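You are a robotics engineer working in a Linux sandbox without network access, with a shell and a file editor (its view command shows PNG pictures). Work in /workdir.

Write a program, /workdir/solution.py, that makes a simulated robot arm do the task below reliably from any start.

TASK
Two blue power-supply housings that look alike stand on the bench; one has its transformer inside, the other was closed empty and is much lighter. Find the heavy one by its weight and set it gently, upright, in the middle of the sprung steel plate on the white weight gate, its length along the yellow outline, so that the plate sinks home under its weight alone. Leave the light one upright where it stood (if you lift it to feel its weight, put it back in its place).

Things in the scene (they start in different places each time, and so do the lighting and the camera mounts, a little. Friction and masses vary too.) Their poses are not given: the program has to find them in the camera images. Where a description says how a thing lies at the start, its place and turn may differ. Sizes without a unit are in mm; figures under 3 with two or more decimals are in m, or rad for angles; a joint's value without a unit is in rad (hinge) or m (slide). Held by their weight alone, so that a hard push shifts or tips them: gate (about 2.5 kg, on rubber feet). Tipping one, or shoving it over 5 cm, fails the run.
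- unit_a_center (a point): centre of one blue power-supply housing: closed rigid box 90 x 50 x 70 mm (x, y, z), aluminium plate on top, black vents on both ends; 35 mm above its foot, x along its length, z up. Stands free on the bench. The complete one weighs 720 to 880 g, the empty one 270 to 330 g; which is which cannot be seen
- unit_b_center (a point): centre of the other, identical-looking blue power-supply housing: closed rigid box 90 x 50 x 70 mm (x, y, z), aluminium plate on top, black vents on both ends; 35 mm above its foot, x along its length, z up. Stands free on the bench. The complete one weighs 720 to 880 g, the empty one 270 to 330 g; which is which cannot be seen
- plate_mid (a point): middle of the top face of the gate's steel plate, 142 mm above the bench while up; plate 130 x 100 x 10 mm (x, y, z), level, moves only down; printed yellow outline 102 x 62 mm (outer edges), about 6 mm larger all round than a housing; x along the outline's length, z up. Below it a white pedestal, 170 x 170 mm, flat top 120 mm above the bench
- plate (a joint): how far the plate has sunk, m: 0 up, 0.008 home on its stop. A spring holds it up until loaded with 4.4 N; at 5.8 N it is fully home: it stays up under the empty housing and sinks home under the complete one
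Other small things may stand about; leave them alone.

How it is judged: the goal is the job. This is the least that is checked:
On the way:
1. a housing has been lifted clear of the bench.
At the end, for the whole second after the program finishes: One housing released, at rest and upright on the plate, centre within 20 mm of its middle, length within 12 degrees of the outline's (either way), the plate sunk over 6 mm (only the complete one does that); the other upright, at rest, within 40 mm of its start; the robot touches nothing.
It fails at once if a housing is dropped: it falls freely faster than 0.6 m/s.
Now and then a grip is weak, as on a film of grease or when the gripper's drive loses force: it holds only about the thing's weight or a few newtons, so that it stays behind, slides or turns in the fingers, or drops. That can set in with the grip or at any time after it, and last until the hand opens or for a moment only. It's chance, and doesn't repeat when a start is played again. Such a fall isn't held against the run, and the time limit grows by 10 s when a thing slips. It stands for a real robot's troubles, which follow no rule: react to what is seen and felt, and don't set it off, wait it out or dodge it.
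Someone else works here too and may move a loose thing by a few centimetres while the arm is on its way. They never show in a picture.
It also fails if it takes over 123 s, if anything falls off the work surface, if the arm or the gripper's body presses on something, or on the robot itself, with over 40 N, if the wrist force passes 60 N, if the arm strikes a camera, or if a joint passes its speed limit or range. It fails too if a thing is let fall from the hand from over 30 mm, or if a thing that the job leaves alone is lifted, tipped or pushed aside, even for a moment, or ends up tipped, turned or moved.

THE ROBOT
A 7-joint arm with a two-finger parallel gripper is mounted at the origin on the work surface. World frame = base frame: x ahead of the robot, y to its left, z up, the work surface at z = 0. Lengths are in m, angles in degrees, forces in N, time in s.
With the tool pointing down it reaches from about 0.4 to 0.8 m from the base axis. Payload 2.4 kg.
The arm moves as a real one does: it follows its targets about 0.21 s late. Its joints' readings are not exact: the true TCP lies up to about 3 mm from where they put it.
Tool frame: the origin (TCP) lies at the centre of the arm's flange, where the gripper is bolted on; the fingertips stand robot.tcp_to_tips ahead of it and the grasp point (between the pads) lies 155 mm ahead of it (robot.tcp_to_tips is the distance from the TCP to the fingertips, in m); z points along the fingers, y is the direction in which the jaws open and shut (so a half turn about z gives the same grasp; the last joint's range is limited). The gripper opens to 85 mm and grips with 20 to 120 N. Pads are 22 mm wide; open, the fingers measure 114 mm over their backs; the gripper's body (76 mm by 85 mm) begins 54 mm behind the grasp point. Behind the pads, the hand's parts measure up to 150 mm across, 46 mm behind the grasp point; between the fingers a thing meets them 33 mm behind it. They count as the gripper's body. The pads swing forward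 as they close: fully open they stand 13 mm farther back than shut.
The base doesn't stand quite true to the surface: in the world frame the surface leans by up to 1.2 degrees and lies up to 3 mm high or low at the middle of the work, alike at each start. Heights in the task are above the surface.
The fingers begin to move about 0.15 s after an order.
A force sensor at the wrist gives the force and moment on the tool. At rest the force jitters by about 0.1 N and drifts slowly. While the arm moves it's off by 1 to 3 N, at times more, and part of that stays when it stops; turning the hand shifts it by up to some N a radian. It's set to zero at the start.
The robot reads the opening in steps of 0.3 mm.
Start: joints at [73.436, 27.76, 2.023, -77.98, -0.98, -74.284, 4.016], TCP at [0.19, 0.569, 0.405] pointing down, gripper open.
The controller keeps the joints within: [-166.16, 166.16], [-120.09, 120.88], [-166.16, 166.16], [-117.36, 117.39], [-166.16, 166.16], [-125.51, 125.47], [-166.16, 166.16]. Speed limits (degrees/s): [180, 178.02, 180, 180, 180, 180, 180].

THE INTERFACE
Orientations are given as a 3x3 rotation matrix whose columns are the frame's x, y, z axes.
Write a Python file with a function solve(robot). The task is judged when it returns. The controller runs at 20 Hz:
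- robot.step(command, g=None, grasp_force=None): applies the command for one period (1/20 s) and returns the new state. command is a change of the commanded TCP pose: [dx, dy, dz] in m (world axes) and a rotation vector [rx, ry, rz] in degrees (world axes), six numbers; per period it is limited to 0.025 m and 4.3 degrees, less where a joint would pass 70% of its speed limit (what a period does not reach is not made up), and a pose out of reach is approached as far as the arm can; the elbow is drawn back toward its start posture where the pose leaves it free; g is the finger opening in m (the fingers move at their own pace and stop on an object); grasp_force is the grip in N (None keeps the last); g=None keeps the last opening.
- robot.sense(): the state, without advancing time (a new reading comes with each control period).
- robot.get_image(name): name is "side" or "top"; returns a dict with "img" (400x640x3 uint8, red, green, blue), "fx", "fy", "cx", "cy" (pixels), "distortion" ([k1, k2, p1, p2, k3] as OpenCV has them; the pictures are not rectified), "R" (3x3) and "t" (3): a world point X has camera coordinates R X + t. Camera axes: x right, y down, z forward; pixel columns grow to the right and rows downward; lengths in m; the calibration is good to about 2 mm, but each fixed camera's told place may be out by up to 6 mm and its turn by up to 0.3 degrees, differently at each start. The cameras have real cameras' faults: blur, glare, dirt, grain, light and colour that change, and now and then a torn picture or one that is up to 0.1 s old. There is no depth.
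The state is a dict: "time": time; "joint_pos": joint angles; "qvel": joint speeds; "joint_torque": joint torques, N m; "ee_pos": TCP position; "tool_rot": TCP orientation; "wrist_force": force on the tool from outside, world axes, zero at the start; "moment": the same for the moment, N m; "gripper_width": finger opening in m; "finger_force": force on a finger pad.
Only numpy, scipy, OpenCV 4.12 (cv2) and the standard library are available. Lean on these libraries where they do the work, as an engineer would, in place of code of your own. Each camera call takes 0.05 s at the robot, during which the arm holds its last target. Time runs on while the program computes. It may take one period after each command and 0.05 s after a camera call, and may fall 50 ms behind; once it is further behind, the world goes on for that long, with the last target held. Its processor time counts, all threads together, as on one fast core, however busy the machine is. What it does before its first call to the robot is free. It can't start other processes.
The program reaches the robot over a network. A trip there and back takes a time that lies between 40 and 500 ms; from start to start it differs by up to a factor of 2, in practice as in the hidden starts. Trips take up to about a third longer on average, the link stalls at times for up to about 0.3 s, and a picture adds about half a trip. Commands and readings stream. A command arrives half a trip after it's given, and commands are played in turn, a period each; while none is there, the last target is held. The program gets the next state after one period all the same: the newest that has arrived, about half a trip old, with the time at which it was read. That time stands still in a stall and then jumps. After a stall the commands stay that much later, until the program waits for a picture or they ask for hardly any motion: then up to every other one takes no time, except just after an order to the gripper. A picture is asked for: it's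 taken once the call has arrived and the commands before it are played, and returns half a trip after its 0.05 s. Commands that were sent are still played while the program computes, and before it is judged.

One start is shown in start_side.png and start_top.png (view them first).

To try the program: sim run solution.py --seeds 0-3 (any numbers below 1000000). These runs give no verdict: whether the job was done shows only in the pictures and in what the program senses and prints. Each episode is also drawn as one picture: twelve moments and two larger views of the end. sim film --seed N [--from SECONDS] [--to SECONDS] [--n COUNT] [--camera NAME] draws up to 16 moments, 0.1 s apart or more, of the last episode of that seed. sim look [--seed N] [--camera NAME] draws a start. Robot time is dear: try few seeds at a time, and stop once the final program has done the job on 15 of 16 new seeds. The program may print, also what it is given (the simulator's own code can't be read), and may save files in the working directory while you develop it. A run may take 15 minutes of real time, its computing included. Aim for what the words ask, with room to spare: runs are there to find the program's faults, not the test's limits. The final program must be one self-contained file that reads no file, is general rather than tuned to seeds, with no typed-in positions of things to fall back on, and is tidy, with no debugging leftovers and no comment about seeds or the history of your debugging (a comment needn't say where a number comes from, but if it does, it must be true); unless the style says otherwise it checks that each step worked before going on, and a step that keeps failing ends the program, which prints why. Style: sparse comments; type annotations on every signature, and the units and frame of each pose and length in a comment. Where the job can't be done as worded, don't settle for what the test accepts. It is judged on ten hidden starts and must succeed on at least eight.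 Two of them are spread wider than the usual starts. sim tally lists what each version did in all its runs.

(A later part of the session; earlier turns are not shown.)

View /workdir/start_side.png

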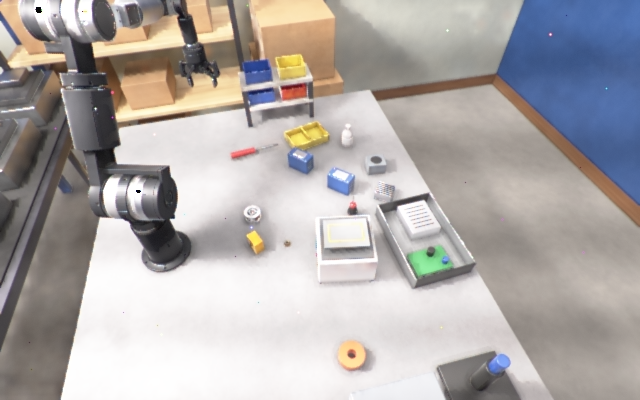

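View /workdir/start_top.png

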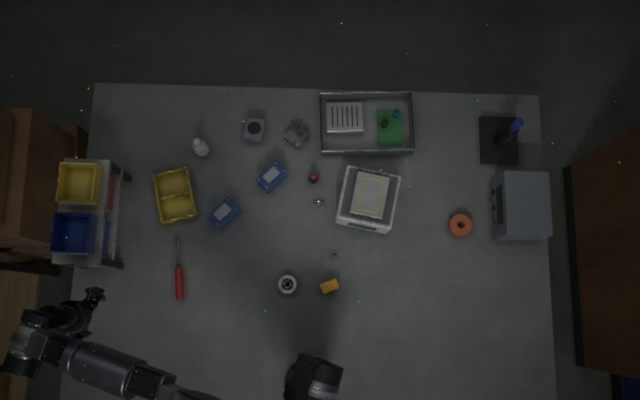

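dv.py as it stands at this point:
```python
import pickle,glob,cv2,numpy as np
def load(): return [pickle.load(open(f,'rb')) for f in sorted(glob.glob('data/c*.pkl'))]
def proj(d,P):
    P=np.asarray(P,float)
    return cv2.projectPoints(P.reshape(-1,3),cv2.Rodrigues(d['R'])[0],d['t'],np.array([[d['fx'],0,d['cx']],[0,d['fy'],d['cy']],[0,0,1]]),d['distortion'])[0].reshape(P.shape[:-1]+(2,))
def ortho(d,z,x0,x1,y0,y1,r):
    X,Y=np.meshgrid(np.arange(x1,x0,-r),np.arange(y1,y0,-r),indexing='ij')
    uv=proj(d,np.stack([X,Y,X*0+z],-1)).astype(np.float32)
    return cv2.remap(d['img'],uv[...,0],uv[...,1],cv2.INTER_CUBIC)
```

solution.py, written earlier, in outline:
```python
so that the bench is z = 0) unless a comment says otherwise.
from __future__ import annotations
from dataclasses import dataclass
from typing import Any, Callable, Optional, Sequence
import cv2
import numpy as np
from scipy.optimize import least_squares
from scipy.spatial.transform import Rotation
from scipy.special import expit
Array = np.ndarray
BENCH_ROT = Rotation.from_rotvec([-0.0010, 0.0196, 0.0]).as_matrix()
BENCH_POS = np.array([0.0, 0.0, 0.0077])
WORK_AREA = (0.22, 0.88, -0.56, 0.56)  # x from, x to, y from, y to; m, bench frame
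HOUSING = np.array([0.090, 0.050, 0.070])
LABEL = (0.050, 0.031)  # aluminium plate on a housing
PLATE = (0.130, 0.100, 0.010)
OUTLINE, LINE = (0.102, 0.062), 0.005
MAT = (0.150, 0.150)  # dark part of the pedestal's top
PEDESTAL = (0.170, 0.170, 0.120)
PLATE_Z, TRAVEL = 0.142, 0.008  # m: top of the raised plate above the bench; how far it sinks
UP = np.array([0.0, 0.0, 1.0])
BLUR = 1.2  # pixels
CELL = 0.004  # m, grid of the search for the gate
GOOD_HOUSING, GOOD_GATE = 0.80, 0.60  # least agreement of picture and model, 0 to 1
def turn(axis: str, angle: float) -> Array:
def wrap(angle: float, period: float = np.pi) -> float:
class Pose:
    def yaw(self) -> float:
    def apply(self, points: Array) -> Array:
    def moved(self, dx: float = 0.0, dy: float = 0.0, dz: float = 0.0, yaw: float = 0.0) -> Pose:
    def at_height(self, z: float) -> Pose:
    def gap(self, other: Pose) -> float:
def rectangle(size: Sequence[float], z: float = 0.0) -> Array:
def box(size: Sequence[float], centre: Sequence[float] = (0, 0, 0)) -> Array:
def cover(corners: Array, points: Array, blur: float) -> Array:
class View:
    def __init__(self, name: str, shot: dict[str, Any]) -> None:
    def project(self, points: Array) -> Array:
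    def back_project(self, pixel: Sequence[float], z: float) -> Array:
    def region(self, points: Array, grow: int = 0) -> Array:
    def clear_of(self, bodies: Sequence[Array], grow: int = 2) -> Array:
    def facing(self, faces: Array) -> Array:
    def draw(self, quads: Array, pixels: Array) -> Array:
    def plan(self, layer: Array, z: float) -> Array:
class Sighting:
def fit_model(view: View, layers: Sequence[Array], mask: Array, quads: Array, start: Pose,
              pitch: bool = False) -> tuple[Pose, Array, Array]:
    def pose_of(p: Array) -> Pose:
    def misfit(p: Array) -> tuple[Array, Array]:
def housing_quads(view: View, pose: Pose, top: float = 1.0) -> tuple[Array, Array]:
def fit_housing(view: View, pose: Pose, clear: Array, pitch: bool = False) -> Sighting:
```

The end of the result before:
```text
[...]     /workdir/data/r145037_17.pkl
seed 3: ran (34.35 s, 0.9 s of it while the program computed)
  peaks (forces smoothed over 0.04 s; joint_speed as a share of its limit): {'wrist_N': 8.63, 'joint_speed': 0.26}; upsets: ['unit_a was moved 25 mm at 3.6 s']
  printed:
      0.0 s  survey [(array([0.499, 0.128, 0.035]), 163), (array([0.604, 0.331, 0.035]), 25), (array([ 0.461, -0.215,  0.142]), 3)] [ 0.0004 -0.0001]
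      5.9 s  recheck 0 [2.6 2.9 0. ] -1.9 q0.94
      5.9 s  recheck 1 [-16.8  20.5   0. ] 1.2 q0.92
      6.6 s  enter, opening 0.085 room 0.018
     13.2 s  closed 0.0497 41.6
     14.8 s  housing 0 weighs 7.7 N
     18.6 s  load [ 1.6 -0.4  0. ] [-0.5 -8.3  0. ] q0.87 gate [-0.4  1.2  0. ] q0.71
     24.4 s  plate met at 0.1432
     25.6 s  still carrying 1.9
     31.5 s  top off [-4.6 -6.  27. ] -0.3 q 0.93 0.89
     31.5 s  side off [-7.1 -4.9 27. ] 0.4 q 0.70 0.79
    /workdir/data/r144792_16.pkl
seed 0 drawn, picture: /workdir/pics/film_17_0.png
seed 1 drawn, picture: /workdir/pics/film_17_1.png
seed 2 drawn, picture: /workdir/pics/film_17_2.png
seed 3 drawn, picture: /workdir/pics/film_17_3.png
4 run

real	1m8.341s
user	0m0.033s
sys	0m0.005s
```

```bash
cd /workdir; cat > show.py <<'E'
import sys,pickle
from solution import *
class FR:
    def __init__(s,st): s.st=st
    def sense(s): return s.st
def crop(n,d,st,sc=5,h=45,overlay=True,at=None):
    v=View(n,d); a=Arm(FR(st)); c=v.project(a.pose.pos-[0,0,.02] if at is None else at)[0]
    im=cv2.getRectSubPix(d['img'],(2*h,2*h),tuple(np.round(c))); im=np.clip(im*min(2.5,150/im.mean()),0,255).astype(np.uint8)
    im=cv2.resize(im,None,fx=sc,fy=sc,interpolation=cv2.INTER_CUBIC)
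    if overlay:
      for b in a.bodies():
        p=(v.project(b)-np.round(c)+h)*sc
        cv2.polylines(im,[cv2.convexHull(p.astype(np.int32))],True,(255,0,0),1)
    return im
if __name__=='__main__':
    rows=[]
    for f in sys.argv[1:]:
        R=pickle.load(open(f,'rb'))
        ims=[(n,d,st) for n,d,st in R['ims'][2:-2] if n=='side']
        ims=[ims[0],ims[-1]]
        rows.append(np.hstack([crop(*i,overlay=o) for i in ims for o in (False,True)]))
    cv2.imwrite('m.png',np.vstack(rows)[...,::-1])
E
python3 show.py data/r144834_14.pkl data/r144784_12.pkl data/r145037_17.pkl data/r144792_16.pkl
cat > tr.py <<'E'
import sys,pickle
from solution import *
from show import FR
np.set_printoptions(precision=3,suppress=True,linewidth=200)
R=pickle.load(open(sys.argv[1],'rb')); a,b,k=float(sys.argv[2]),float(sys.argv[3]),int(sys.argv[4])
for c,g,f,s in R['log'][::k]:
    if a<=s['time']<=b:
        p=Arm(FR(s)).pose
        print(f"{s['time']:.2f}",(p.pos*1e3).round(1),s['wrist_force'].round(1),p.rot.T@s['moment'],round(s['gripper_width']*1e3,1),round(s['finger_force'],1),g and round(g,3))
E
python3 tr.py data/r144784_12.pkl 7 27 4
```

View /workdir/m.png

```text
7.16 [428.5  -9.7  87.8] [-1.7 -0.5 -0. ] [-0.001 -0.004  0.002] 85.1 0.0 0.085
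7.36 [428.5  -9.7  87.8] [-1.7 -0.6  0.2] [-0.     0.002  0.001] 85.1 0.0 None
7.56 [428.5  -9.7  87.8] [-1.7 -0.5  0.1] [-0.009 -0.016  0.005] 85.1 0.0 None
7.76 [428.7  -9.7  86.8] [-1.5 -1.1  0.9] [ 0.    -0.003  0.009] 85.1 0.0 None
7.96 [428.4  -9.7  81.5] [-1.3 -0.6  0.3] [-0.005 -0.007  0.001] 85.1 0.0 None
8.16 [428.4  -9.7  79.1] [-1.4 -0.5  0.2] [-0.016 -0.001  0.   ] 85.1 0.0 None
8.36 [428.6  -9.7  78.9] [-1.6 -0.7  0.3] [-0.008 -0.015  0.011] 85.1 0.0 None
8.56 [428.6  -9.7  78.8] [-1.7 -0.7  0.3] [ 0.01  -0.005  0.003] 85.1 0.0 None
8.76 [428.6  -9.7  78.7] [-1.6 -0.6  0.3] [-0.01  -0.008  0.003] 85.1 0.0 None
8.96 [428.5  -9.7  78. ] [-2.  -0.5  0.2] [-0.004 -0.008  0.004] 85.1 0.0 None
9.16 [428.5  -9.7  77.3] [-1.7 -0.8  0.4] [-0.002 -0.008 -0.011] 85.1 0.0 None
9.36 [428.5  -9.7  76.5] [-1.8 -0.7  0.3] [ 0.006 -0.005  0.004] 85.1 0.0 None
9.56 [428.5  -9.7  75.7] [-1.6 -0.5  0.3] [-0.01  -0.006  0.007] 85.1 0.0 None
9.76 [428.5  -9.7  74.9] [-1.7 -0.6  0.5] [-0.01  -0.011 -0.003] 85.1 0.0 None
9.96 [428.5  -9.7  74.1] [-2.  -0.7  0.1] [0.001 0.006 0.01 ] 85.1 0.0 None
10.16 [428.5  -9.7  73.3] [-1.7 -0.8  0.4] [ 0.003 -0.012  0.003] 85.1 0.0 None
10.36 [428.5  -9.7  72.8] [-1.6 -0.7  0.2] [-0.006 -0.     0.003] 85.1 0.0 None
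10.56 [428.5  -9.7  72.8] [-1.6 -0.7  0.2] [ 0.001 -0.011  0.003] 85.1 0.0 None
10.76 [428.6  -9.7  72.7] [-1.7 -0.7  0.2] [ 0.002 -0.     0.002] 85.1 0.0 None
10.96 [428.7  -9.6  69.8] [-1.6 -0.5  0.9] [ 0.001  0.002 -0.01 ] 85.1 0.0 None
11.16 [428.5  -9.7  61.6] [-1.6 -0.9 -0.2] [-0.006 -0.011  0.008] 85.1 0.0 None
11.36 [428.3  -9.7  55.1] [-1.4 -0.5 -0.1] [-0.002  0.001 -0.007] 85.1 0.0 None
11.56 [428.5  -9.7  53.7] [-1.5 -0.8  0.2] [-0.001  0.002 -0.   ] 85.1 0.0 None
11.76 [428.6  -9.7  53.5] [-1.5 -0.7  0.1] [-0.007 -0.007 -0.006] 85.1 0.0 None
11.96 [428.6  -9.7  53.4] [-1.5 -0.8  0.1] [-0.012 -0.013 -0.005] 85.1 0.0 0.082
12.16 [428.5  -9.7  53.4] [-1.5 -0.8  0.1] [-0.006 -0.002 -0.004] 85.1 0.0 0.07
12.36 [428.5  -9.7  53.4] [-1.5 -0.8  0.1] [-0.015 -0.01  -0.002] 85.1 0.0 0.058
12.56 [428.5  -9.7  53.4] [-1.4 -0.8  0.1] [-0.014  0.001  0.002] 76.8 0.0 0.046
12.76 [428.5  -9.7  53.4] [-1.7 -0.7  0.3] [-0.014 -0.006  0.011] 64.9 0.0 None
12.96 [428.9  -9.8  53.4] [ 0.9 -1.3  2. ] [-0.241 -0.102  0.003] 53.0 0.3 None
13.16 [429.   -9.8  53.6] [-1.8 -1.5 19.7] [0.354 0.118 0.019] 49.7 38.4 None
13.36 [429.   -9.8  53.6] [-1.8 -1.5 19.7] [0.347 0.13  0.02 ] 49.7 38.4 None
13.56 [429.   -9.8  53.6] [-1.8 -1.5 19.7] [0.364 0.13  0.012] 49.7 38.4 None
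13.76 [429.   -9.8  53.6] [-1.5 -1.7 16.8] [0.244 0.118 0.011] 49.7 38.4 None
13.96 [427.4  -9.5  54. ] [-2.4 -0.5 -8. ] [ 0.014  0.05  -0.002] 49.3 42.7 None
14.16 [426.9  -9.4  58.6] [-1.7 -0.4 -7.4] [0.005 0.016 0.008] 49.3 42.7 None
14.36 [428.2  -9.5  62.4] [-2.2 -0.7 -7.8] [-0.002  0.004  0.008] 49.3 42.7 None
14.56 [428.3  -9.6  63.1] [-2.1 -0.5 -8.1] [0.008 0.002 0.007] 49.3 42.7 None
14.76 [428.4  -9.6  63.2] [-1.9 -0.5 -8.1] [-0.006  0.002  0.008] 49.3 42.7 None
14.96 [428.5  -9.7  63.3] [-2.  -0.5 -8.1] [0.006 0.008 0.013] 49.3 42.7 None
15.16 [428.5  -9.7  63.3] [-2.  -0.5 -8. ] [ 0.01   0.009 -0.006] 49.3 42.7 None
15.36 [428.3  -9.7  64. ] [-1.7 -0.9 -8.5] [-0.004 -0.002  0.006] 49.3 42.7 None
15.56 [428.   -9.7  76.9] [-2.  -0.9 -8.9] [0.002 0.008 0.005] 49.3 42.7 None
15.76 [428.7  -9.5 109.7] [-1.8  0.3 -9.7] [-0.003 -0.002  0.007] 49.3 42.7 None
15.96 [429.3  -9.4 153.1] [-1.8 -0.9 -7.1] [ 0.01   0.003 -0.005] 49.3 42.7 None
16.16 [429.5  -9.4 192.8] [-2.2  0.4 -6.8] [0.005 0.008 0.001] 49.3 42.7 None
16.36 [429.  -10.4 215. ] [-2.2 -0.7 -7. ] [0.005 0.029 0.005] 49.3 42.7 None
16.56 [432.  -13.4 219.8] [-2.5  0.  -8.5] [ 0.117 -0.009  0.001] 49.3 42.7 None
16.76 [445.  -29.1 220.5] [-2.6  0.2 -7.6] [ 0.105 -0.002  0.008] 49.3 42.7 None
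16.96 [465.2 -56.6 220.4] [-2.  -0.3 -6.2] [ 0.062 -0.022  0.021] 49.3 42.7 None
17.16 [488.7 -95.1 220.3] [-2.1  0.8 -7.8] [ 0.038 -0.032 -0.004] 49.3 42.7 None
17.36 [ 510.3 -140.9  220.1] [-2.8 -1.8 -9.6] [-0.005 -0.03   0.006] 49.3 42.7 None
17.56 [ 526.4 -187.   219.8] [-2.6  0.1 -8.6] [-0.041 -0.021  0.001] 49.3 42.7 None
17.76 [ 536.2 -225.2  219.4] [-3.7 -1.  -7.6] [-0.081  0.015 -0.008] 49.3 42.7 None
17.96 [ 540.5 -247.4  219.4] [-3.6 -1.  -8.3] [-0.105  0.043 -0.002] 49.3 42.7 None
18.16 [ 541.8 -252.7  219.6] [-3.7 -0.7 -7.5] [-0.023  0.    -0.016] 49.3 42.7 None
18.36 [ 542.8 -253.6  220.3] [-3.9 -0.6 -7.7] [ 0.013 -0.002 -0.014] 49.3 42.7 None
18.56 [ 542.3 -253.9  220.7] [-4.3 -0.5 -7.8] [ 0.029  0.03  -0.009] 49.3 42.7 None
19.38 [ 542.1 -254.4  220.4] [-3.7 -0.7 -7.9] [-0.002  0.011 -0.008] 49.3 42.7 None
19.57 [ 542.2 -254.4  220.3] [-3.7 -0.6 -7.9] [ 0.003  0.014 -0.003] 49.3 42.7 None
19.77 [ 542.2 -254.4  220.4] [-3.7 -0.9 -7.9] [ 0.01   0.018 -0.026] 49.3 42.7 None
19.98 [ 543.  -254.2  220.1] [-3.9 -0.7 -7.9] [ 0.012  0.013 -0.024] 49.3 42.7 None
20.18 [ 543.3 -254.3  219.6] [-4.  -0.5 -7.6] [ 0.013  0.01  -0.004] 49.3 42.7 None
20.38 [ 543.3 -254.3  218.4] [-3.9 -0.6 -7.9] [ 0.008  0.012 -0.007] 49.3 42.7 None
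20.57 [ 543.3 -254.3  217.2] [-3.8 -0.8 -7.8] [ 0.     0.003 -0.002] 49.3 42.7 None
20.77 [ 543.3 -254.3  216. ] [-3.9 -0.7 -7.5] [ 0.006  0.001 -0.005] 49.3 42.7 None
20.98 [ 543.3 -254.3  214.8] [-3.8 -0.6 -7.7] [-0.001  0.008 -0.011] 49.3 42.7 None
21.18 [ 543.3 -254.3  213.6] [-3.7 -0.7 -8. ] [ 0.009  0.006 -0.012] 49.3 42.7 None
21.38 [ 543.3 -254.3  212.4] [-3.9 -0.8 -7.7] [ 0.012  0.012 -0.011] 49.3 42.7 None
21.57 [ 543.3 -254.3  211.2] [-3.9 -0.5 -7.5] [ 0.001 -0.001 -0.006] 49.3 42.7 None
21.77 [ 543.3 -254.3  210. ] [-3.6 -0.5 -7.6] [ 0.003  0.006 -0.012] 49.3 42.7 None
21.98 [ 543.3 -254.3  208.8] [-4.1 -0.7 -7.8] [ 0.007  0.01  -0.011] 49.3 42.7 None
22.18 [ 543.3 -254.3  207.6] [-3.9 -0.3 -7.9] [ 0.012  0.011 -0.007] 49.3 42.7 None
22.38 [ 543.3 -254.3  206.4] [-3.9 -0.7 -7.6] [0.005 0.009 0.003] 49.3 42.7 None
22.57 [ 543.3 -254.3  205.2] [-3.8 -0.2 -7.4] [ 0.003 -0.004 -0.009] 49.3 42.7 None
22.77 [ 543.3 -254.3  204. ] [-3.6 -0.4 -7.4] [ 0.011  0.004 -0.005] 49.3 42.7 None
22.98 [ 543.3 -254.3  202.9] [-3.7 -0.3 -7.4] [-0.001  0.008 -0.007] 49.3 42.7 None
23.18 [ 543.3 -254.3  201.8] [-3.7 -0.3 -7.5] [-0.001 -0.    -0.014] 49.3 42.7 None
23.38 [ 543.3 -254.3  200.8] [-3.9 -0.5 -7.4] [ 0.002  0.007 -0.   ] 49.3 42.7 None
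23.57 [ 543.4 -254.3  199.8] [-3.8 -0.3 -7.5] [0.01  0.006 0.001] 49.3 42.7 None
23.77 [ 543.4 -254.3  198.7] [-3.7 -0.5 -7.5] [ 0.014  0.007 -0.004] 49.3 42.7 None
23.98 [ 543.3 -254.3  197. ] [-3.5 -0.2 -7.7] [-0.001  0.005 -0.007] 49.3 42.7 None
24.18 [ 543.4 -254.4  196.1] [-4.5 -0.  -2.9] [ 0.062  0.059 -0.007] 49.3 43.2 None
24.38 [ 543.5 -254.5  195.1] [-4.  -0.3 -3.1] [ 0.009  0.045 -0.007] 49.3 43.2 None
24.57 [ 543.5 -254.5  193.5] [-3.6 -0.7 -3. ] [-0.115 -0.035  0.004] 49.3 43.3 None
24.77 [ 543.5 -254.5  192.5] [-2.9 -0.8 -2.7] [-0.198 -0.083  0.01 ] 49.3 43.3 None
24.98 [ 543.5 -254.4  191.1] [-2.8 -1.2 -2.7] [-0.258 -0.121  0.004] 49.3 43.3 None
25.18 [ 543.4 -254.4  189.9] [-2.6 -1.  -2.1] [-0.29  -0.15   0.007] 49.3 43.3 None
25.38 [ 543.3 -254.3  189.5] [-3.  -0.9 -2.1] [-0.3   -0.154 -0.004] 49.3 43.3 None
25.57 [ 543.3 -254.3  189.3] [-2.9 -1.  -2. ] [-0.306 -0.15   0.009] 49.3 43.3 None
25.77 [ 543.3 -254.3  189.1] [-2.8 -1.  -1.9] [-0.302 -0.175  0.001] 49.3 43.4 None
25.98 [ 543.4 -254.2  189. ] [-3.5 -0.2  0.2] [ 0.001 -0.006 -0.003] 73.2 0.0 None
26.18 [ 543.2 -254.2  189.1] [-3.6 -0.4  0. ] [-0.     0.006 -0.01 ] 85.1 0.0 None
26.38 [ 543.3 -254.3  189.4] [-3.5 -0.4 -0. ] [-0.006  0.008 -0.006] 85.1 0.0 None
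26.57 [ 543.3 -254.3  189.5] [-3.6 -0.5 -0.1] [ 0.01   0.005 -0.011] 85.1 0.0 None
26.77 [ 542.2 -253.8  197.8] [-3.9 -0.6  0. ] [-0.     0.01  -0.009] 85.1 0.0 None
26.98 [ 543.5 -254.3  226.7] [-4.2 -0.1  0.7] [ 0.     0.004 -0.008] 85.1 0.0 None
```

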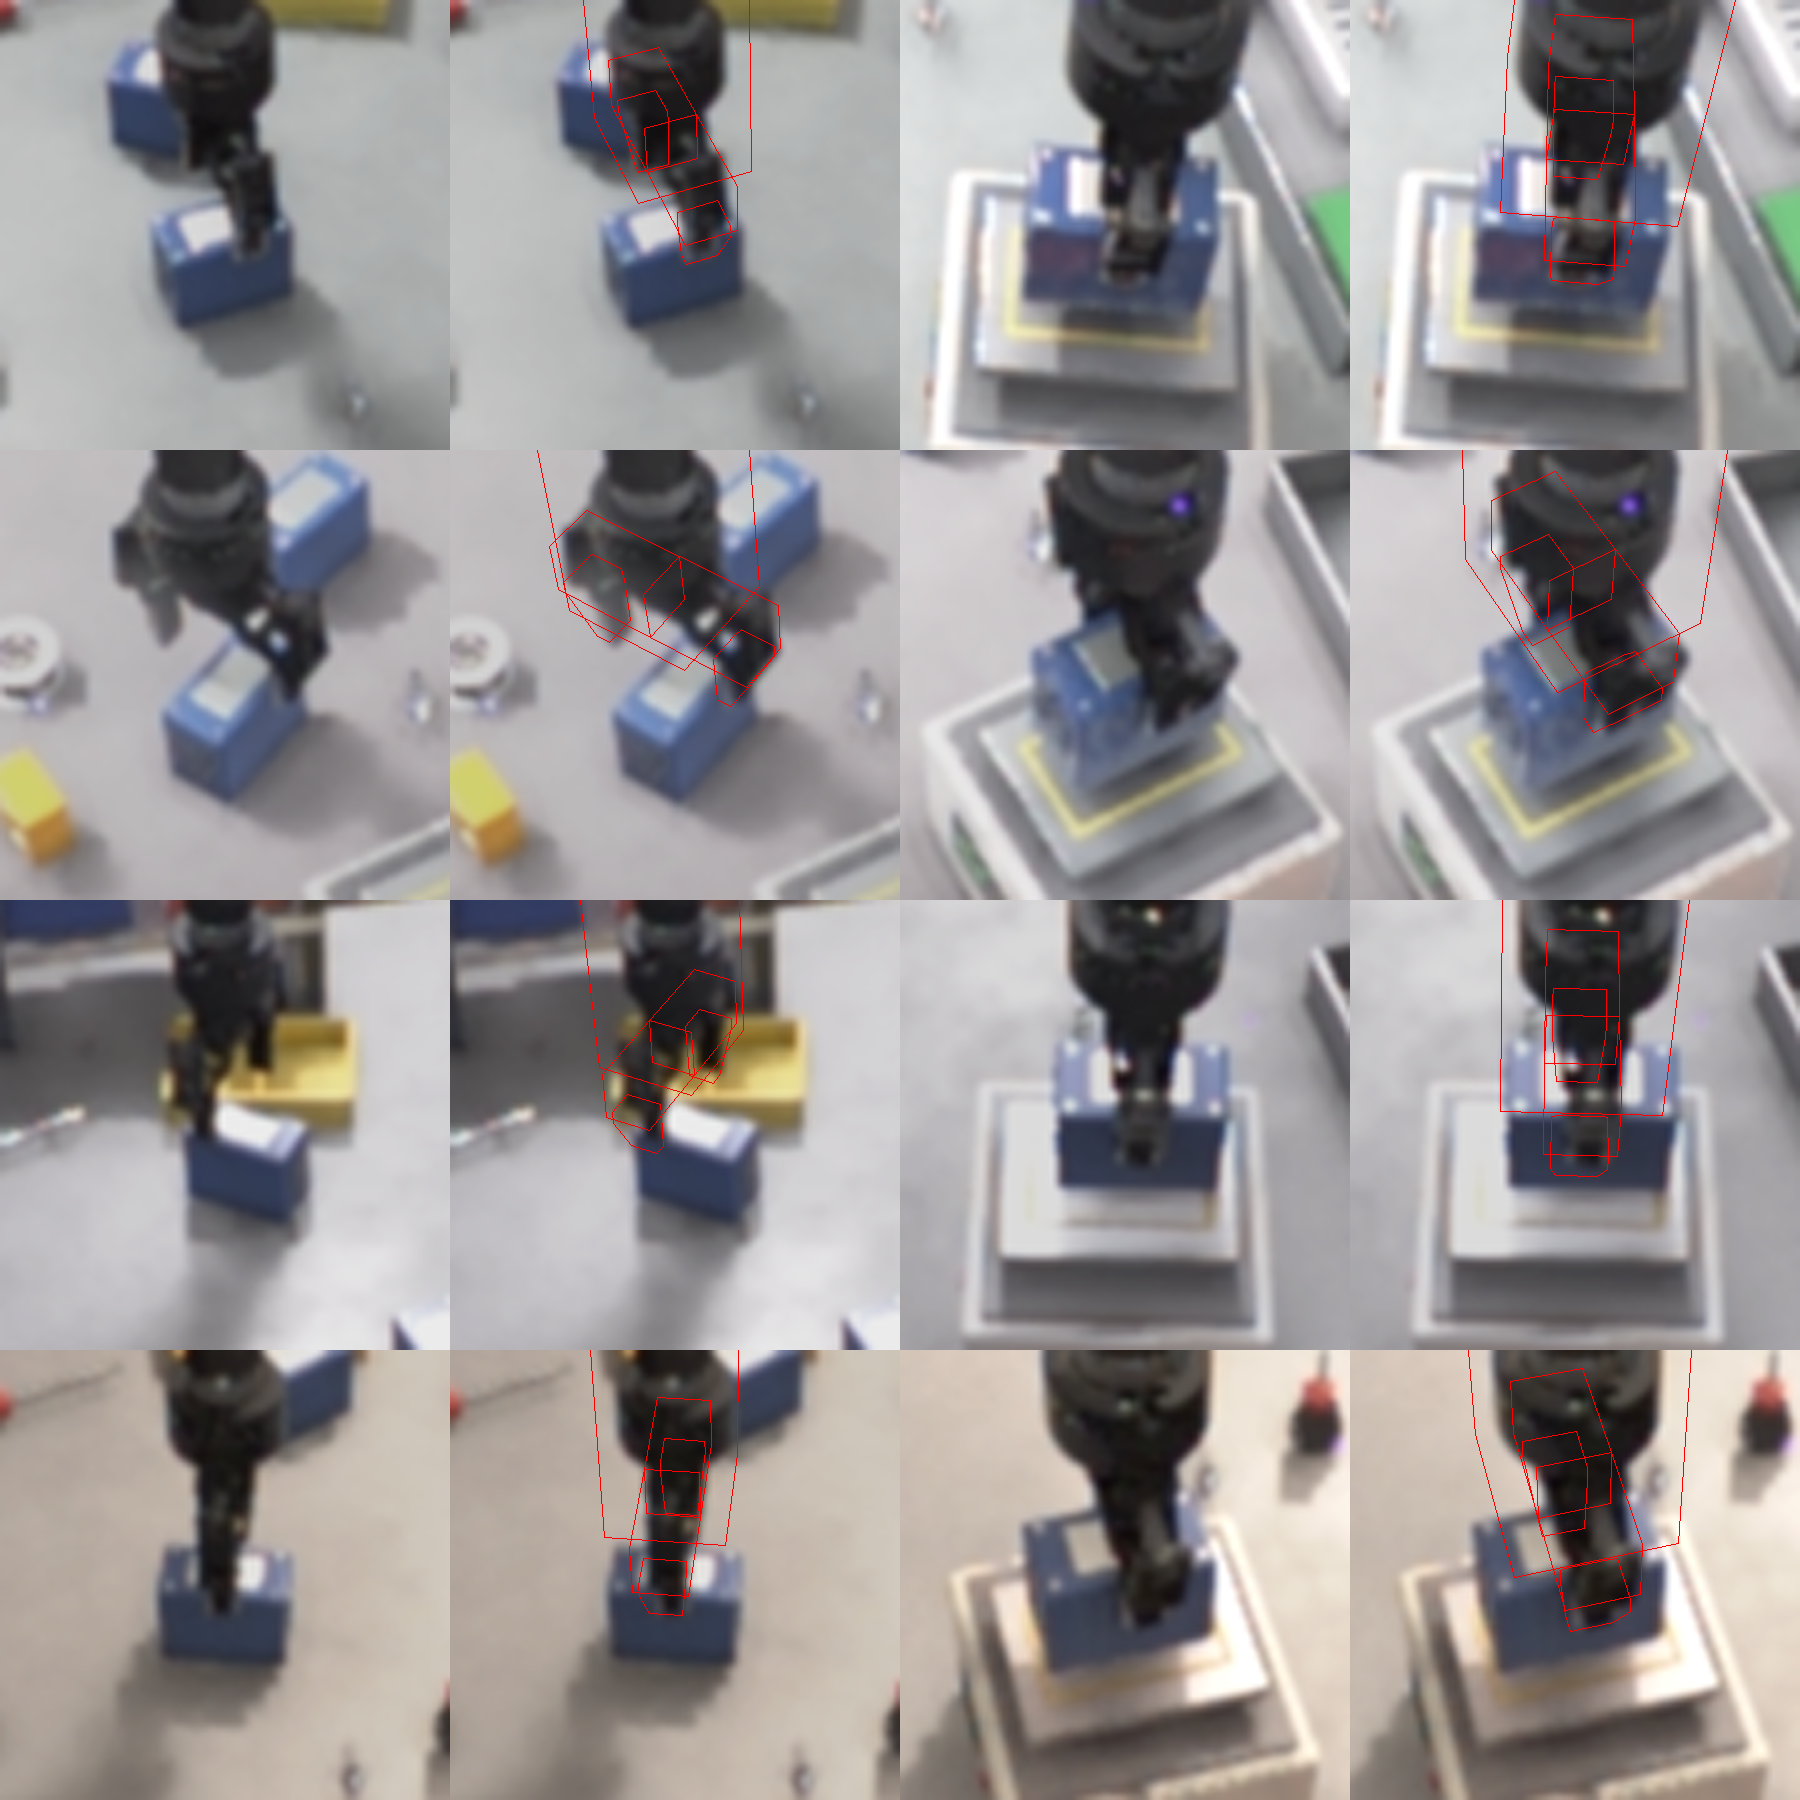

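```bash
cd /workdir; cat > grip.py <<'E'
import sys,pickle,glob,time
from solution import *
from show import FR
def hand_parts(width):
    inward=(width-OPEN)/2
    forward=tip_depth(width)-tip_depth(OPEN)
    swing=np.arcsin(0.0376/0.0571)-np.arcsin((0.0376+inward)/0.0571)
    finger=np.array([inward,-forward])
    elbow=np.array([0.0306,0.089])+0.0317*np.array([np.cos(0.12-swing),np.sin(0.12-swing)])
    knob=0.006*np.array([[1,0],[.7,.7],[0,1],[-.7,.7],[-1,0],[-.7,-.7],[0,-1],[.7,-.7]])
    prof=[(0.011,np.array([[.0427,-.0054],[.051,-.0054],[.057,.032],[.0427,.032]])+finger),
          (0.0135,np.r_[[[.044,.032],[.057,.028]],knob+[.068,.046],knob+[.050,.040]]+finger),
          (0.010,np.r_[knob+finger+[.068,.046],knob+elbow]),
          (0.010,np.r_[knob+[.0306,.089],knob+elbow]),
          (0.0185,np.r_[knob+[.0127,.083],knob+finger+[.050,.040]])]
    parts=[np.array([[x,side*y,z] for x in (-h,h) for y,z in p]) for h,p in prof for side in (1,-1)]
    a=np.linspace(0,2*np.pi,12,endpoint=False)
    ring=lambda r,z: np.c_[r*np.cos(a),r*np.sin(a),np.full(12,z)]
    parts.append(np.r_[ring(.0375,.155),ring(.0375,.105),rectangle((.030,.075),.074)])
    parts.append(np.r_[ring(.030,.155),ring(.030,.25)])
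    return parts
def locate(v,img,pose,width):
    S=4;h=40;reach=7
    c=np.round(v.project(pose.apply(.05*UP))[0])
    sil=np.zeros((S*(2*h+1),)*2,np.uint8)
    for p in hand_parts(width):
        q=((v.project(pose.apply(p))-c+h+.5)*S-.5)
        cv2.fillConvexPoly(sil,cv2.convexHull(np.round(q*16).astype(np.int32)),255,shift=4)
    sil=cv2.GaussianBlur(cv2.resize(sil,(2*h+1,)*2,interpolation=cv2.INTER_AREA).astype(np.float32)/255,(0,0),.8)
    low=v.project(pose.apply(.13*UP))[0,1]-c[1]+h
    w=cv2.dilate((sil>.5).astype(np.uint8),np.ones((7,7),np.uint8)).astype(np.float32); w[:max(0,int(low))]=0
    val=cv2.getRectSubPix(img.max(2).astype(np.float32),(2*(h+reach)+1,)*2,tuple(c))
    lo,hi=np.percentile(val,[4,70])
    dark=np.clip((lo+.55*(hi-lo)-val)/(.4*(hi-lo)),0,1).astype(np.float32)
    sc=cv2.matchTemplate(dark,sil,cv2.TM_CCOEFF_NORMED,mask=w)
    sc=cv2.resize(sc,None,fx=8,fy=8,interpolation=cv2.INTER_CUBIC)
    _,q,_,loc=cv2.minMaxLoc(sc)
    d=(np.array(loc)+.5)/8-.5-reach
    p=v.back_project(v.project(pose.pos)[0]+d,pose.pos[2])-pose.pos
    return d,p,q,dark,c
if __name__=='__main__':
  T=[]
  for f in sys.argv[1:]:
    R=pickle.load(open(f,'rb')); last=None
    for n,d,st in R['ims'][1:]:
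        if n!='side' or (last is not None and np.linalg.norm(st['ee_pos']-last)<.003): continue
        last=st['ee_pos']
        v=View(n,d); a=Arm(FR(st)); t=time.process_time(); dd,p,q,dark,c=locate(v,d['img'],a.pose,a.width)
        print(f[-14:],a.pose.pos.round(2),(p[:2]*1e3).round(1),round(q,2),round(time.process_time()-t,3))
        if a.pose.pos[1]>.5: continue
        im=cv2.getRectSubPix(d['img'],(70,70),tuple(c-.5)); im=np.clip((im/255.)**.6*255,0,255).astype(np.uint8); im=cv2.resize(im,None,fx=6,fy=6,interpolation=cv2.INTER_CUBIC)
        sil=np.zeros(im.shape[:2],np.uint8)
        for b in hand_parts(a.width):
            cv2.fillConvexPoly(sil,cv2.convexHull(((v.project(a.pose.apply(b))+dd-c+35.5)*6-.5).round().astype(np.int32)),1)
        cv2.drawContours(im,cv2.findContours(sil,cv2.RETR_LIST,cv2.CHAIN_APPROX_NONE)[0],-1,(255,0,0),1)
        T.append(im)
  while len(T)%4: T.append(T[0]*0)
  cv2.imwrite('m.png',np.vstack([np.hstack(T[i:i+4]) for i in range(0,len(T),4)])[...,::-1])
E
python3 grip.py data/r144834_14.pkl data/r144784_12.pkl data/r145037_17.pkl data/r144792_16.pkl
```

View /workdir/m.png

```text
r144834_14.pkl [0.19 0.57 0.25] [  2.4 -14.1] 0.6 0.019
r144834_14.pkl [0.49 0.12 0.09] [0.1 7.1] 0.78 0.014
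r144834_14.pkl [ 0.58 -0.31  0.22] [4.6 9.8] 0.77 0.013
r144834_14.pkl [0.19 0.57 0.27] [  2.6 -21.8] 0.52 0.013
r144784_12.pkl [0.19 0.57 0.25] [ 5.4 -6.6] 0.78 0.013
r144784_12.pkl [ 0.43 -0.01  0.09] [ 2.8 -5.7] 0.81 0.013
r144784_12.pkl [ 0.54 -0.25  0.22] [-0.3 -5.1] 0.81 0.013
r144784_12.pkl [0.19 0.57 0.27] [  5.9 -15. ] 0.75 0.013
r145037_17.pkl [0.19 0.57 0.25] [  5.  -12.3] 0.68 0.013
r145037_17.pkl [0.51 0.38 0.09] [ 6.8 12.3] 0.75 0.014
r145037_17.pkl [0.52 0.37 0.09] [ 6.  13.2] 0.76 0.014
r145037_17.pkl [0.63 0.11 0.09] [7.  1.9] 0.73 0.013
r145037_17.pkl [ 0.53 -0.22  0.22] [12.  21.4] 0.7 0.013
r145037_17.pkl [0.19 0.57 0.27] [  2.6 -14.5] 0.69 0.013
r144792_16.pkl [0.19 0.57 0.25] [  5.9 -20.8] 0.75 0.014
r144792_16.pkl [0.5  0.13 0.09] [ 8.  18.4] 0.78 0.014
r144792_16.pkl [ 0.46 -0.21  0.22] [ 4.5 16.2] 0.74 0.014
r144792_16.pkl [0.19 0.57 0.27] [  5.4 -20.9] 0.74 0.015
```

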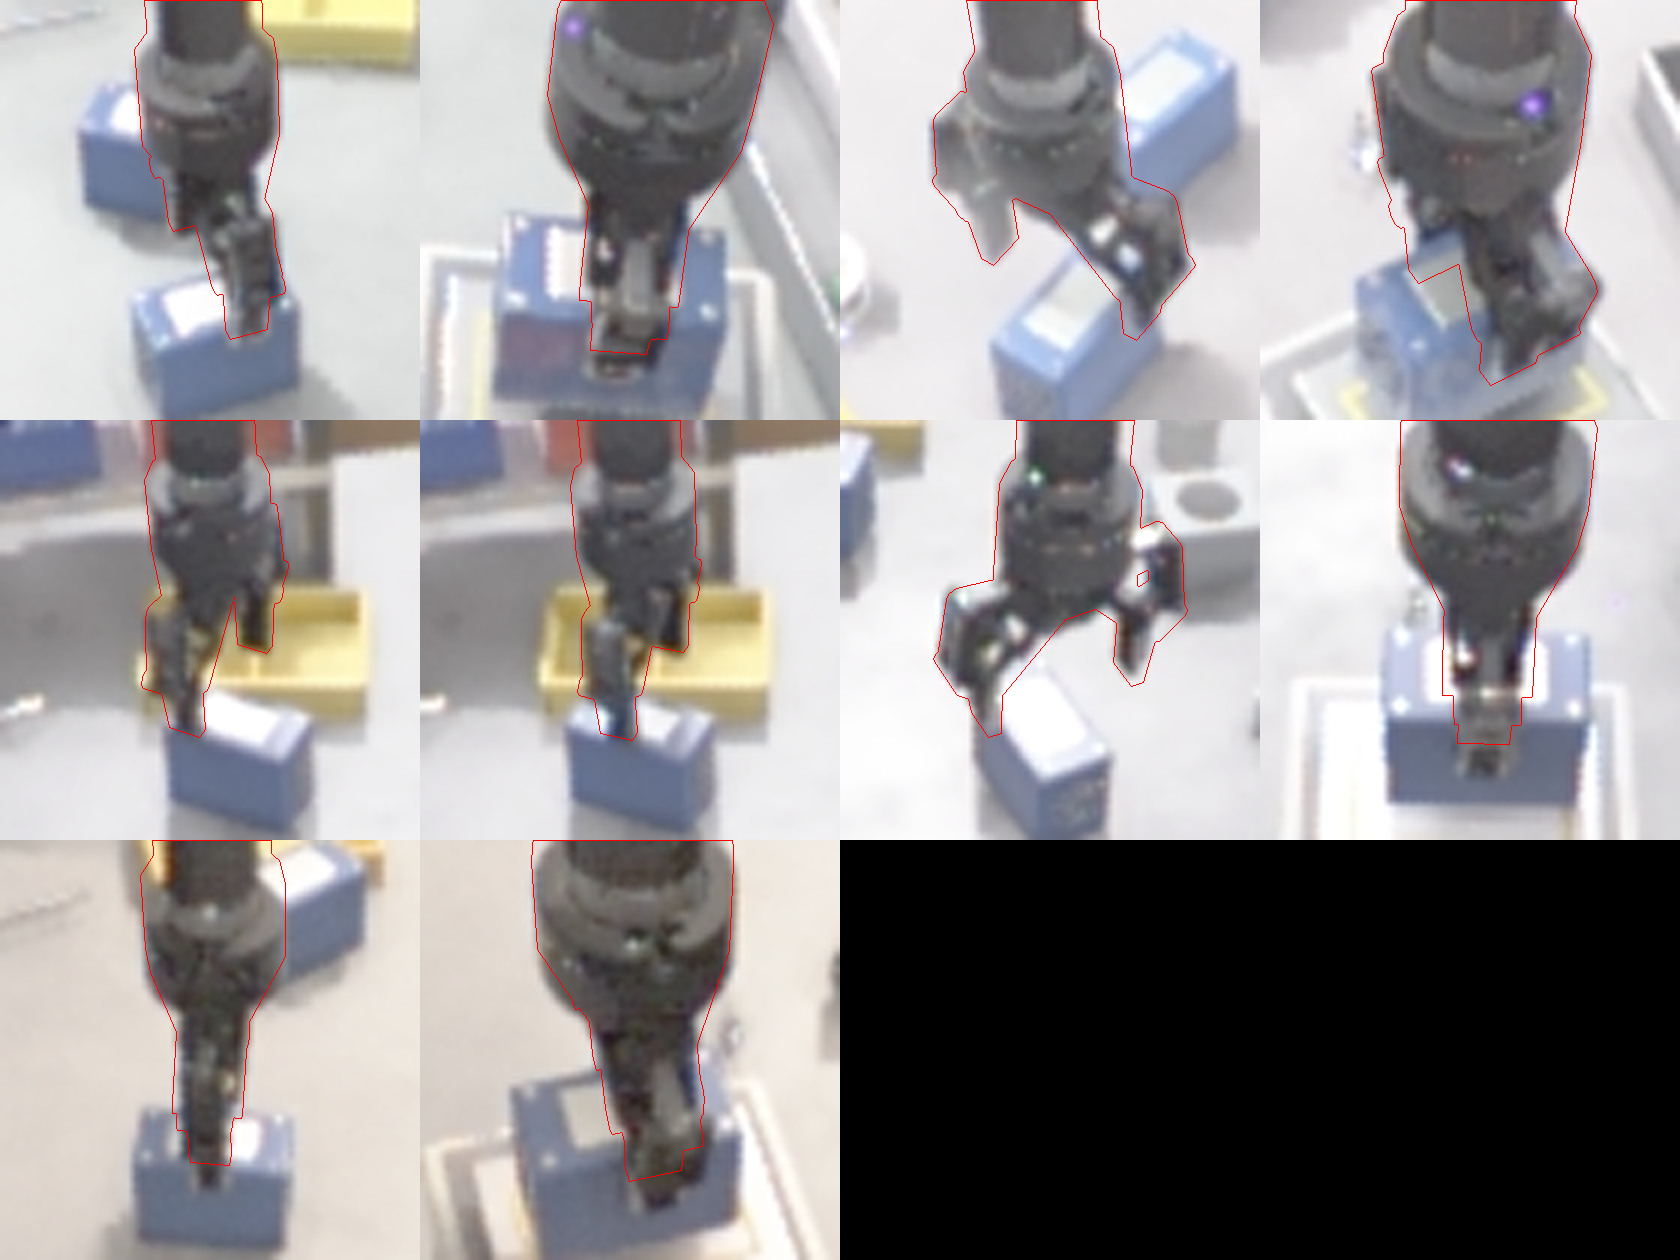

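```bash
cd /workdir; cat > grip.py <<'E'
import sys,pickle,glob,time
from solution import *
from show import FR
P0=dict(r=37.5,zc=105,zp=74,xp=15,yp=37.5,xf=13.5,xc=10,xs=18.5,k=6,pb=51,pt=57,rw=30,ztop=155,xpad=11,ky=68,kz=46,ez=89)
def hand_parts(width,P):
    P={k:v/1e3 for k,v in P.items()}
    inward=(width-OPEN)/2
    forward=tip_depth(width)-tip_depth(OPEN)
    swing=np.arcsin(0.0376/0.0571)-np.arcsin((0.0376+inward)/0.0571)
    finger=np.array([inward,-forward])
    elbow=np.array([0.0306,P['ez']])+0.0317*np.array([np.cos(0.12-swing),np.sin(0.12-swing)])*[1,1]
    knob=P['k']*np.array([[1,0],[.7,.7],[0,1],[-.7,.7],[-1,0],[-.7,-.7],[0,-1],[.7,-.7]])
    K=[P['ky'],P['kz']]
    prof=[(P['xpad'],np.array([[.0427,-.0054],[P['pb'],-.0054],[P['pt'],.032],[.0427,.032]])+finger),
          (P['xf'],np.r_[[[.044,.032],[P['pt'],.028]],knob+K,knob+[.050,.040]]+finger),
          (P['xc'],np.r_[knob+finger+K,knob+elbow]),
          (P['xc'],np.r_[knob+[.0306,P['ez']],knob+elbow]),
          (P['xs'],np.r_[knob+[.0127,.083],knob+finger+[.050,.040]])]
    parts=[np.array([[x,side*y,z] for x in (-h,h) for y,z in p]) for h,p in prof for side in (1,-1)]
    a=np.linspace(0,2*np.pi,12,endpoint=False)
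    ring=lambda r,z: np.c_[r*np.cos(a),r*np.sin(a),np.full(12,z)]
    parts.append(np.r_[ring(P['r'],P['ztop']),ring(P['r'],P['zc']),rectangle((2*P['xp'],2*P['yp']),P['zp'])])
    parts.append(np.r_[ring(P['rw'],.15),ring(P['rw'],.25)])
    return parts
h=40;reach=6
def prep(v,v0,pose):
    c=np.round(v.project(pose.apply(.05*UP))[0])
    sz=(2*(h+reach)+1,)*2
    now=cv2.getRectSubPix(v.grey,sz,tuple(c)); bg=cv2.getRectSubPix(v0.grey,sz,tuple(c))
    bg=bg*np.median(now/(bg+1)); black=np.percentile(now,6)
    con=np.maximum(bg-black,1)
    al=np.clip(((bg-now)/con-.25)/.5,0,1); w=np.minimum(con/np.median(con),1)**2
    return c,al.astype(np.float32),w.astype(np.float32)
def locate(v,pr,pose,width,P):
    S=4;c,al,w=pr
    sil=np.zeros((S*(2*h+1),)*2,np.uint8)
    for p in hand_parts(width,P):
        q=((v.project(pose.apply(p))-c+h+.5)*S-.5)
        cv2.fillConvexPoly(sil,cv2.convexHull(np.round(q*16).astype(np.int32)),255,shift=4)
    sil=cv2.GaussianBlur(cv2.resize(sil,(2*h+1,)*2,interpolation=cv2.INTER_AREA).astype(np.float32)/255,(0,0),.6)
    sc=2*cv2.matchTemplate(w*al,sil,cv2.TM_CCORR)-cv2.matchTemplate(w,sil**2,cv2.TM_CCORR)
    sc=cv2.resize(sc,None,fx=8,fy=8,interpolation=cv2.INTER_CUBIC)
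    _,q,_,loc=cv2.minMaxLoc(sc)
    d=(np.array(loc)+.5)/8-.5-reach
    p=v.back_project(v.project(pose.pos)[0]+d,pose.pos[2])-pose.pos
    return d,p,q,q/(sil**2).sum()
if __name__=='__main__':
  I=[]
  for f in sys.argv[1:]:
    R=pickle.load(open(f,'rb')); last=None; v0=View(*R['ims'][1][:2])
    for n,d,st in R['ims'][2:]:
        if n!='side' or (last is not None and np.linalg.norm(st['ee_pos']-last)<.003): continue
        last=st['ee_pos']; v=View(n,d); a=Arm(FR(st))
        if a.pose.pos[1]>.5: continue
        I.append((f,v,prep(v,v0,a.pose),a.pose,a.width))
  P=dict(P0); F=lambda P: sum(locate(*i[1:],P)[2] for i in I)
  best=F(P)
  for st in (4,2,2,1,1):
    for k in P:
        for sg in (1,-1):
            while True:
                Q=dict(P);Q[k]+=sg*st; s=F(Q)
                if s>best+1: best,P=s,Q
                else: break
  print(P)
  T=[]
  for f,v,pr,pose,wd in I:
    dd,p,q,qq=locate(v,pr,pose,wd,P); print(f[-14:],pose.pos.round(2),(p[:2]*1e3).round(1),round(qq,2)); c=pr[0]
    im=cv2.cvtColor(cv2.resize((255*(1-pr[1]*pr[2])).astype(np.uint8),None,fx=4,fy=4),cv2.COLOR_GRAY2RGB)
    sil=np.zeros(im.shape[:2],np.uint8)
    for b in hand_parts(wd,P):
        cv2.fillConvexPoly(sil,cv2.convexHull(((v.project(pose.apply(b))+dd-c+h+reach+.5)*4-.5).round().astype(np.int32)),1)
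    cv2.drawContours(im,cv2.findContours(sil,cv2.RETR_LIST,cv2.CHAIN_APPROX_NONE)[0],-1,(255,0,0),1); T.append(im)
  while len(T)%5: T.append(T[0]*0)
  cv2.imwrite('m.png',np.vstack([np.hstack(T[i:i+5]) for i in range(0,len(T),5)])[...,::-1])
E
python3 grip.py data/r144834_14.pkl data/r144784_12.pkl data/r145037_17.pkl data/r144792_16.pkl
```

View /workdir/m.png

```text
{'r': 36.5, 'zc': 93, 'zp': 26, 'xp': 11, 'yp': 13.5, 'xf': 16.5, 'xc': 13, 'xs': 15.5, 'k': 6, 'pb': 84, 'pt': 47, 'rw': 25, 'ztop': 127, 'xpad': 21, 'ky': 64, 'kz': 42, 'ez': 49}
r144834_14.pkl [0.49 0.12 0.09] [ 3.1 30.9] 0.5
r144834_14.pkl [ 0.58 -0.31  0.22] [3.2 6.1] 0.75
r144784_12.pkl [ 0.43 -0.01  0.09] [ 3.8 25.9] 0.57
r144784_12.pkl [ 0.54 -0.25  0.22] [ 8.4 17.6] 0.83
r145037_17.pkl [0.51 0.38 0.09] [10.1 38.1] 0.34
r145037_17.pkl [0.52 0.37 0.09] [10.8 37.8] 0.31
r145037_17.pkl [0.63 0.11 0.09] [13.4 28.8] 0.69
r145037_17.pkl [ 0.53 -0.22  0.22] [11.2 18.3] 0.63
r144792_16.pkl [0.5  0.13 0.09] [ 8.4 29.6] 0.52
r144792_16.pkl [ 0.46 -0.21  0.22] [ 7.2 18.4] 0.75
```

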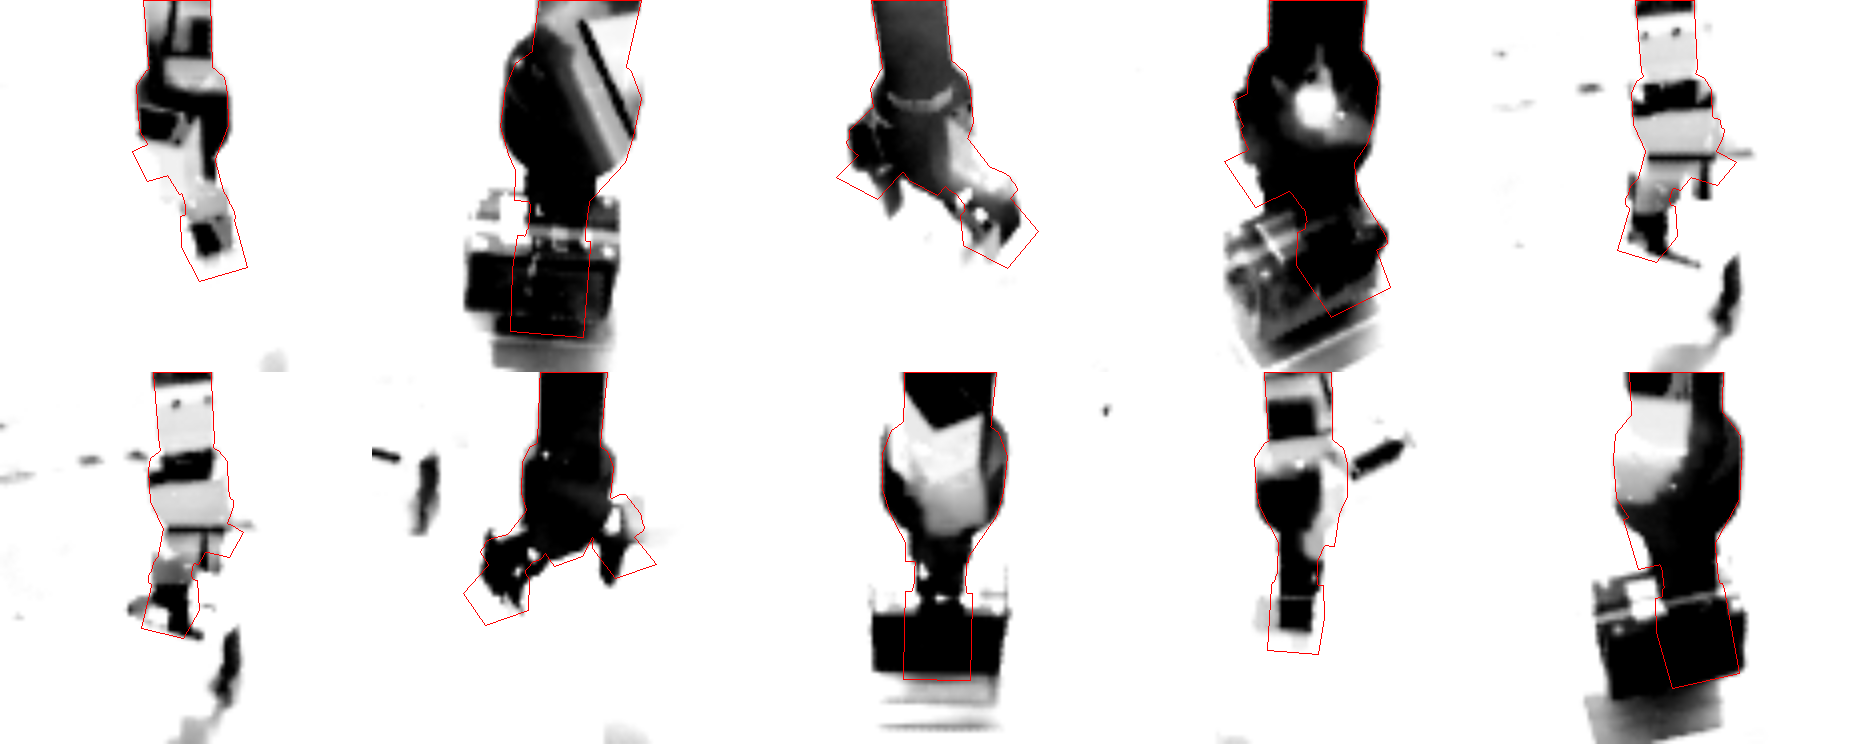

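```bash
cd /workdir; cat > t4.py <<'E'
from solution import *
import dv
D=dv.load()
def ortho(v,img,z,x0,x1,y0,y1,b,r=.001):
    X,Y=np.meshgrid(np.arange(x1,x0,-r),np.arange(y1,y0,-r),indexing='ij')
    uv=v.project(np.stack([X+b[0],Y+b[1],X*0+z],-1)).reshape(*X.shape,2).astype(np.float32)
    a=cv2.remap(img,uv,None,cv2.INTER_CUBIC).astype(float); return np.clip(a*150/a.mean(),0,255).astype(np.uint8)
o=D[8]; b={'top':(0,0),'side':(-.003,-.006)}
rows=[]
for z in (.03,.045,.09):
    rows.append(np.hstack([ortho(View(n,d),d['img'],z,.42,.85,-.05,.7,b[n]) for n,d in o['ims'][:2]]))
for r in rows:
    r[::50]=(255,0,0); r[:,::50]=(255,0,0)
cv2.imwrite('m.png',np.vstack(rows)[...,::-1])
E
python3 t4.py
```

View /workdir/m.png

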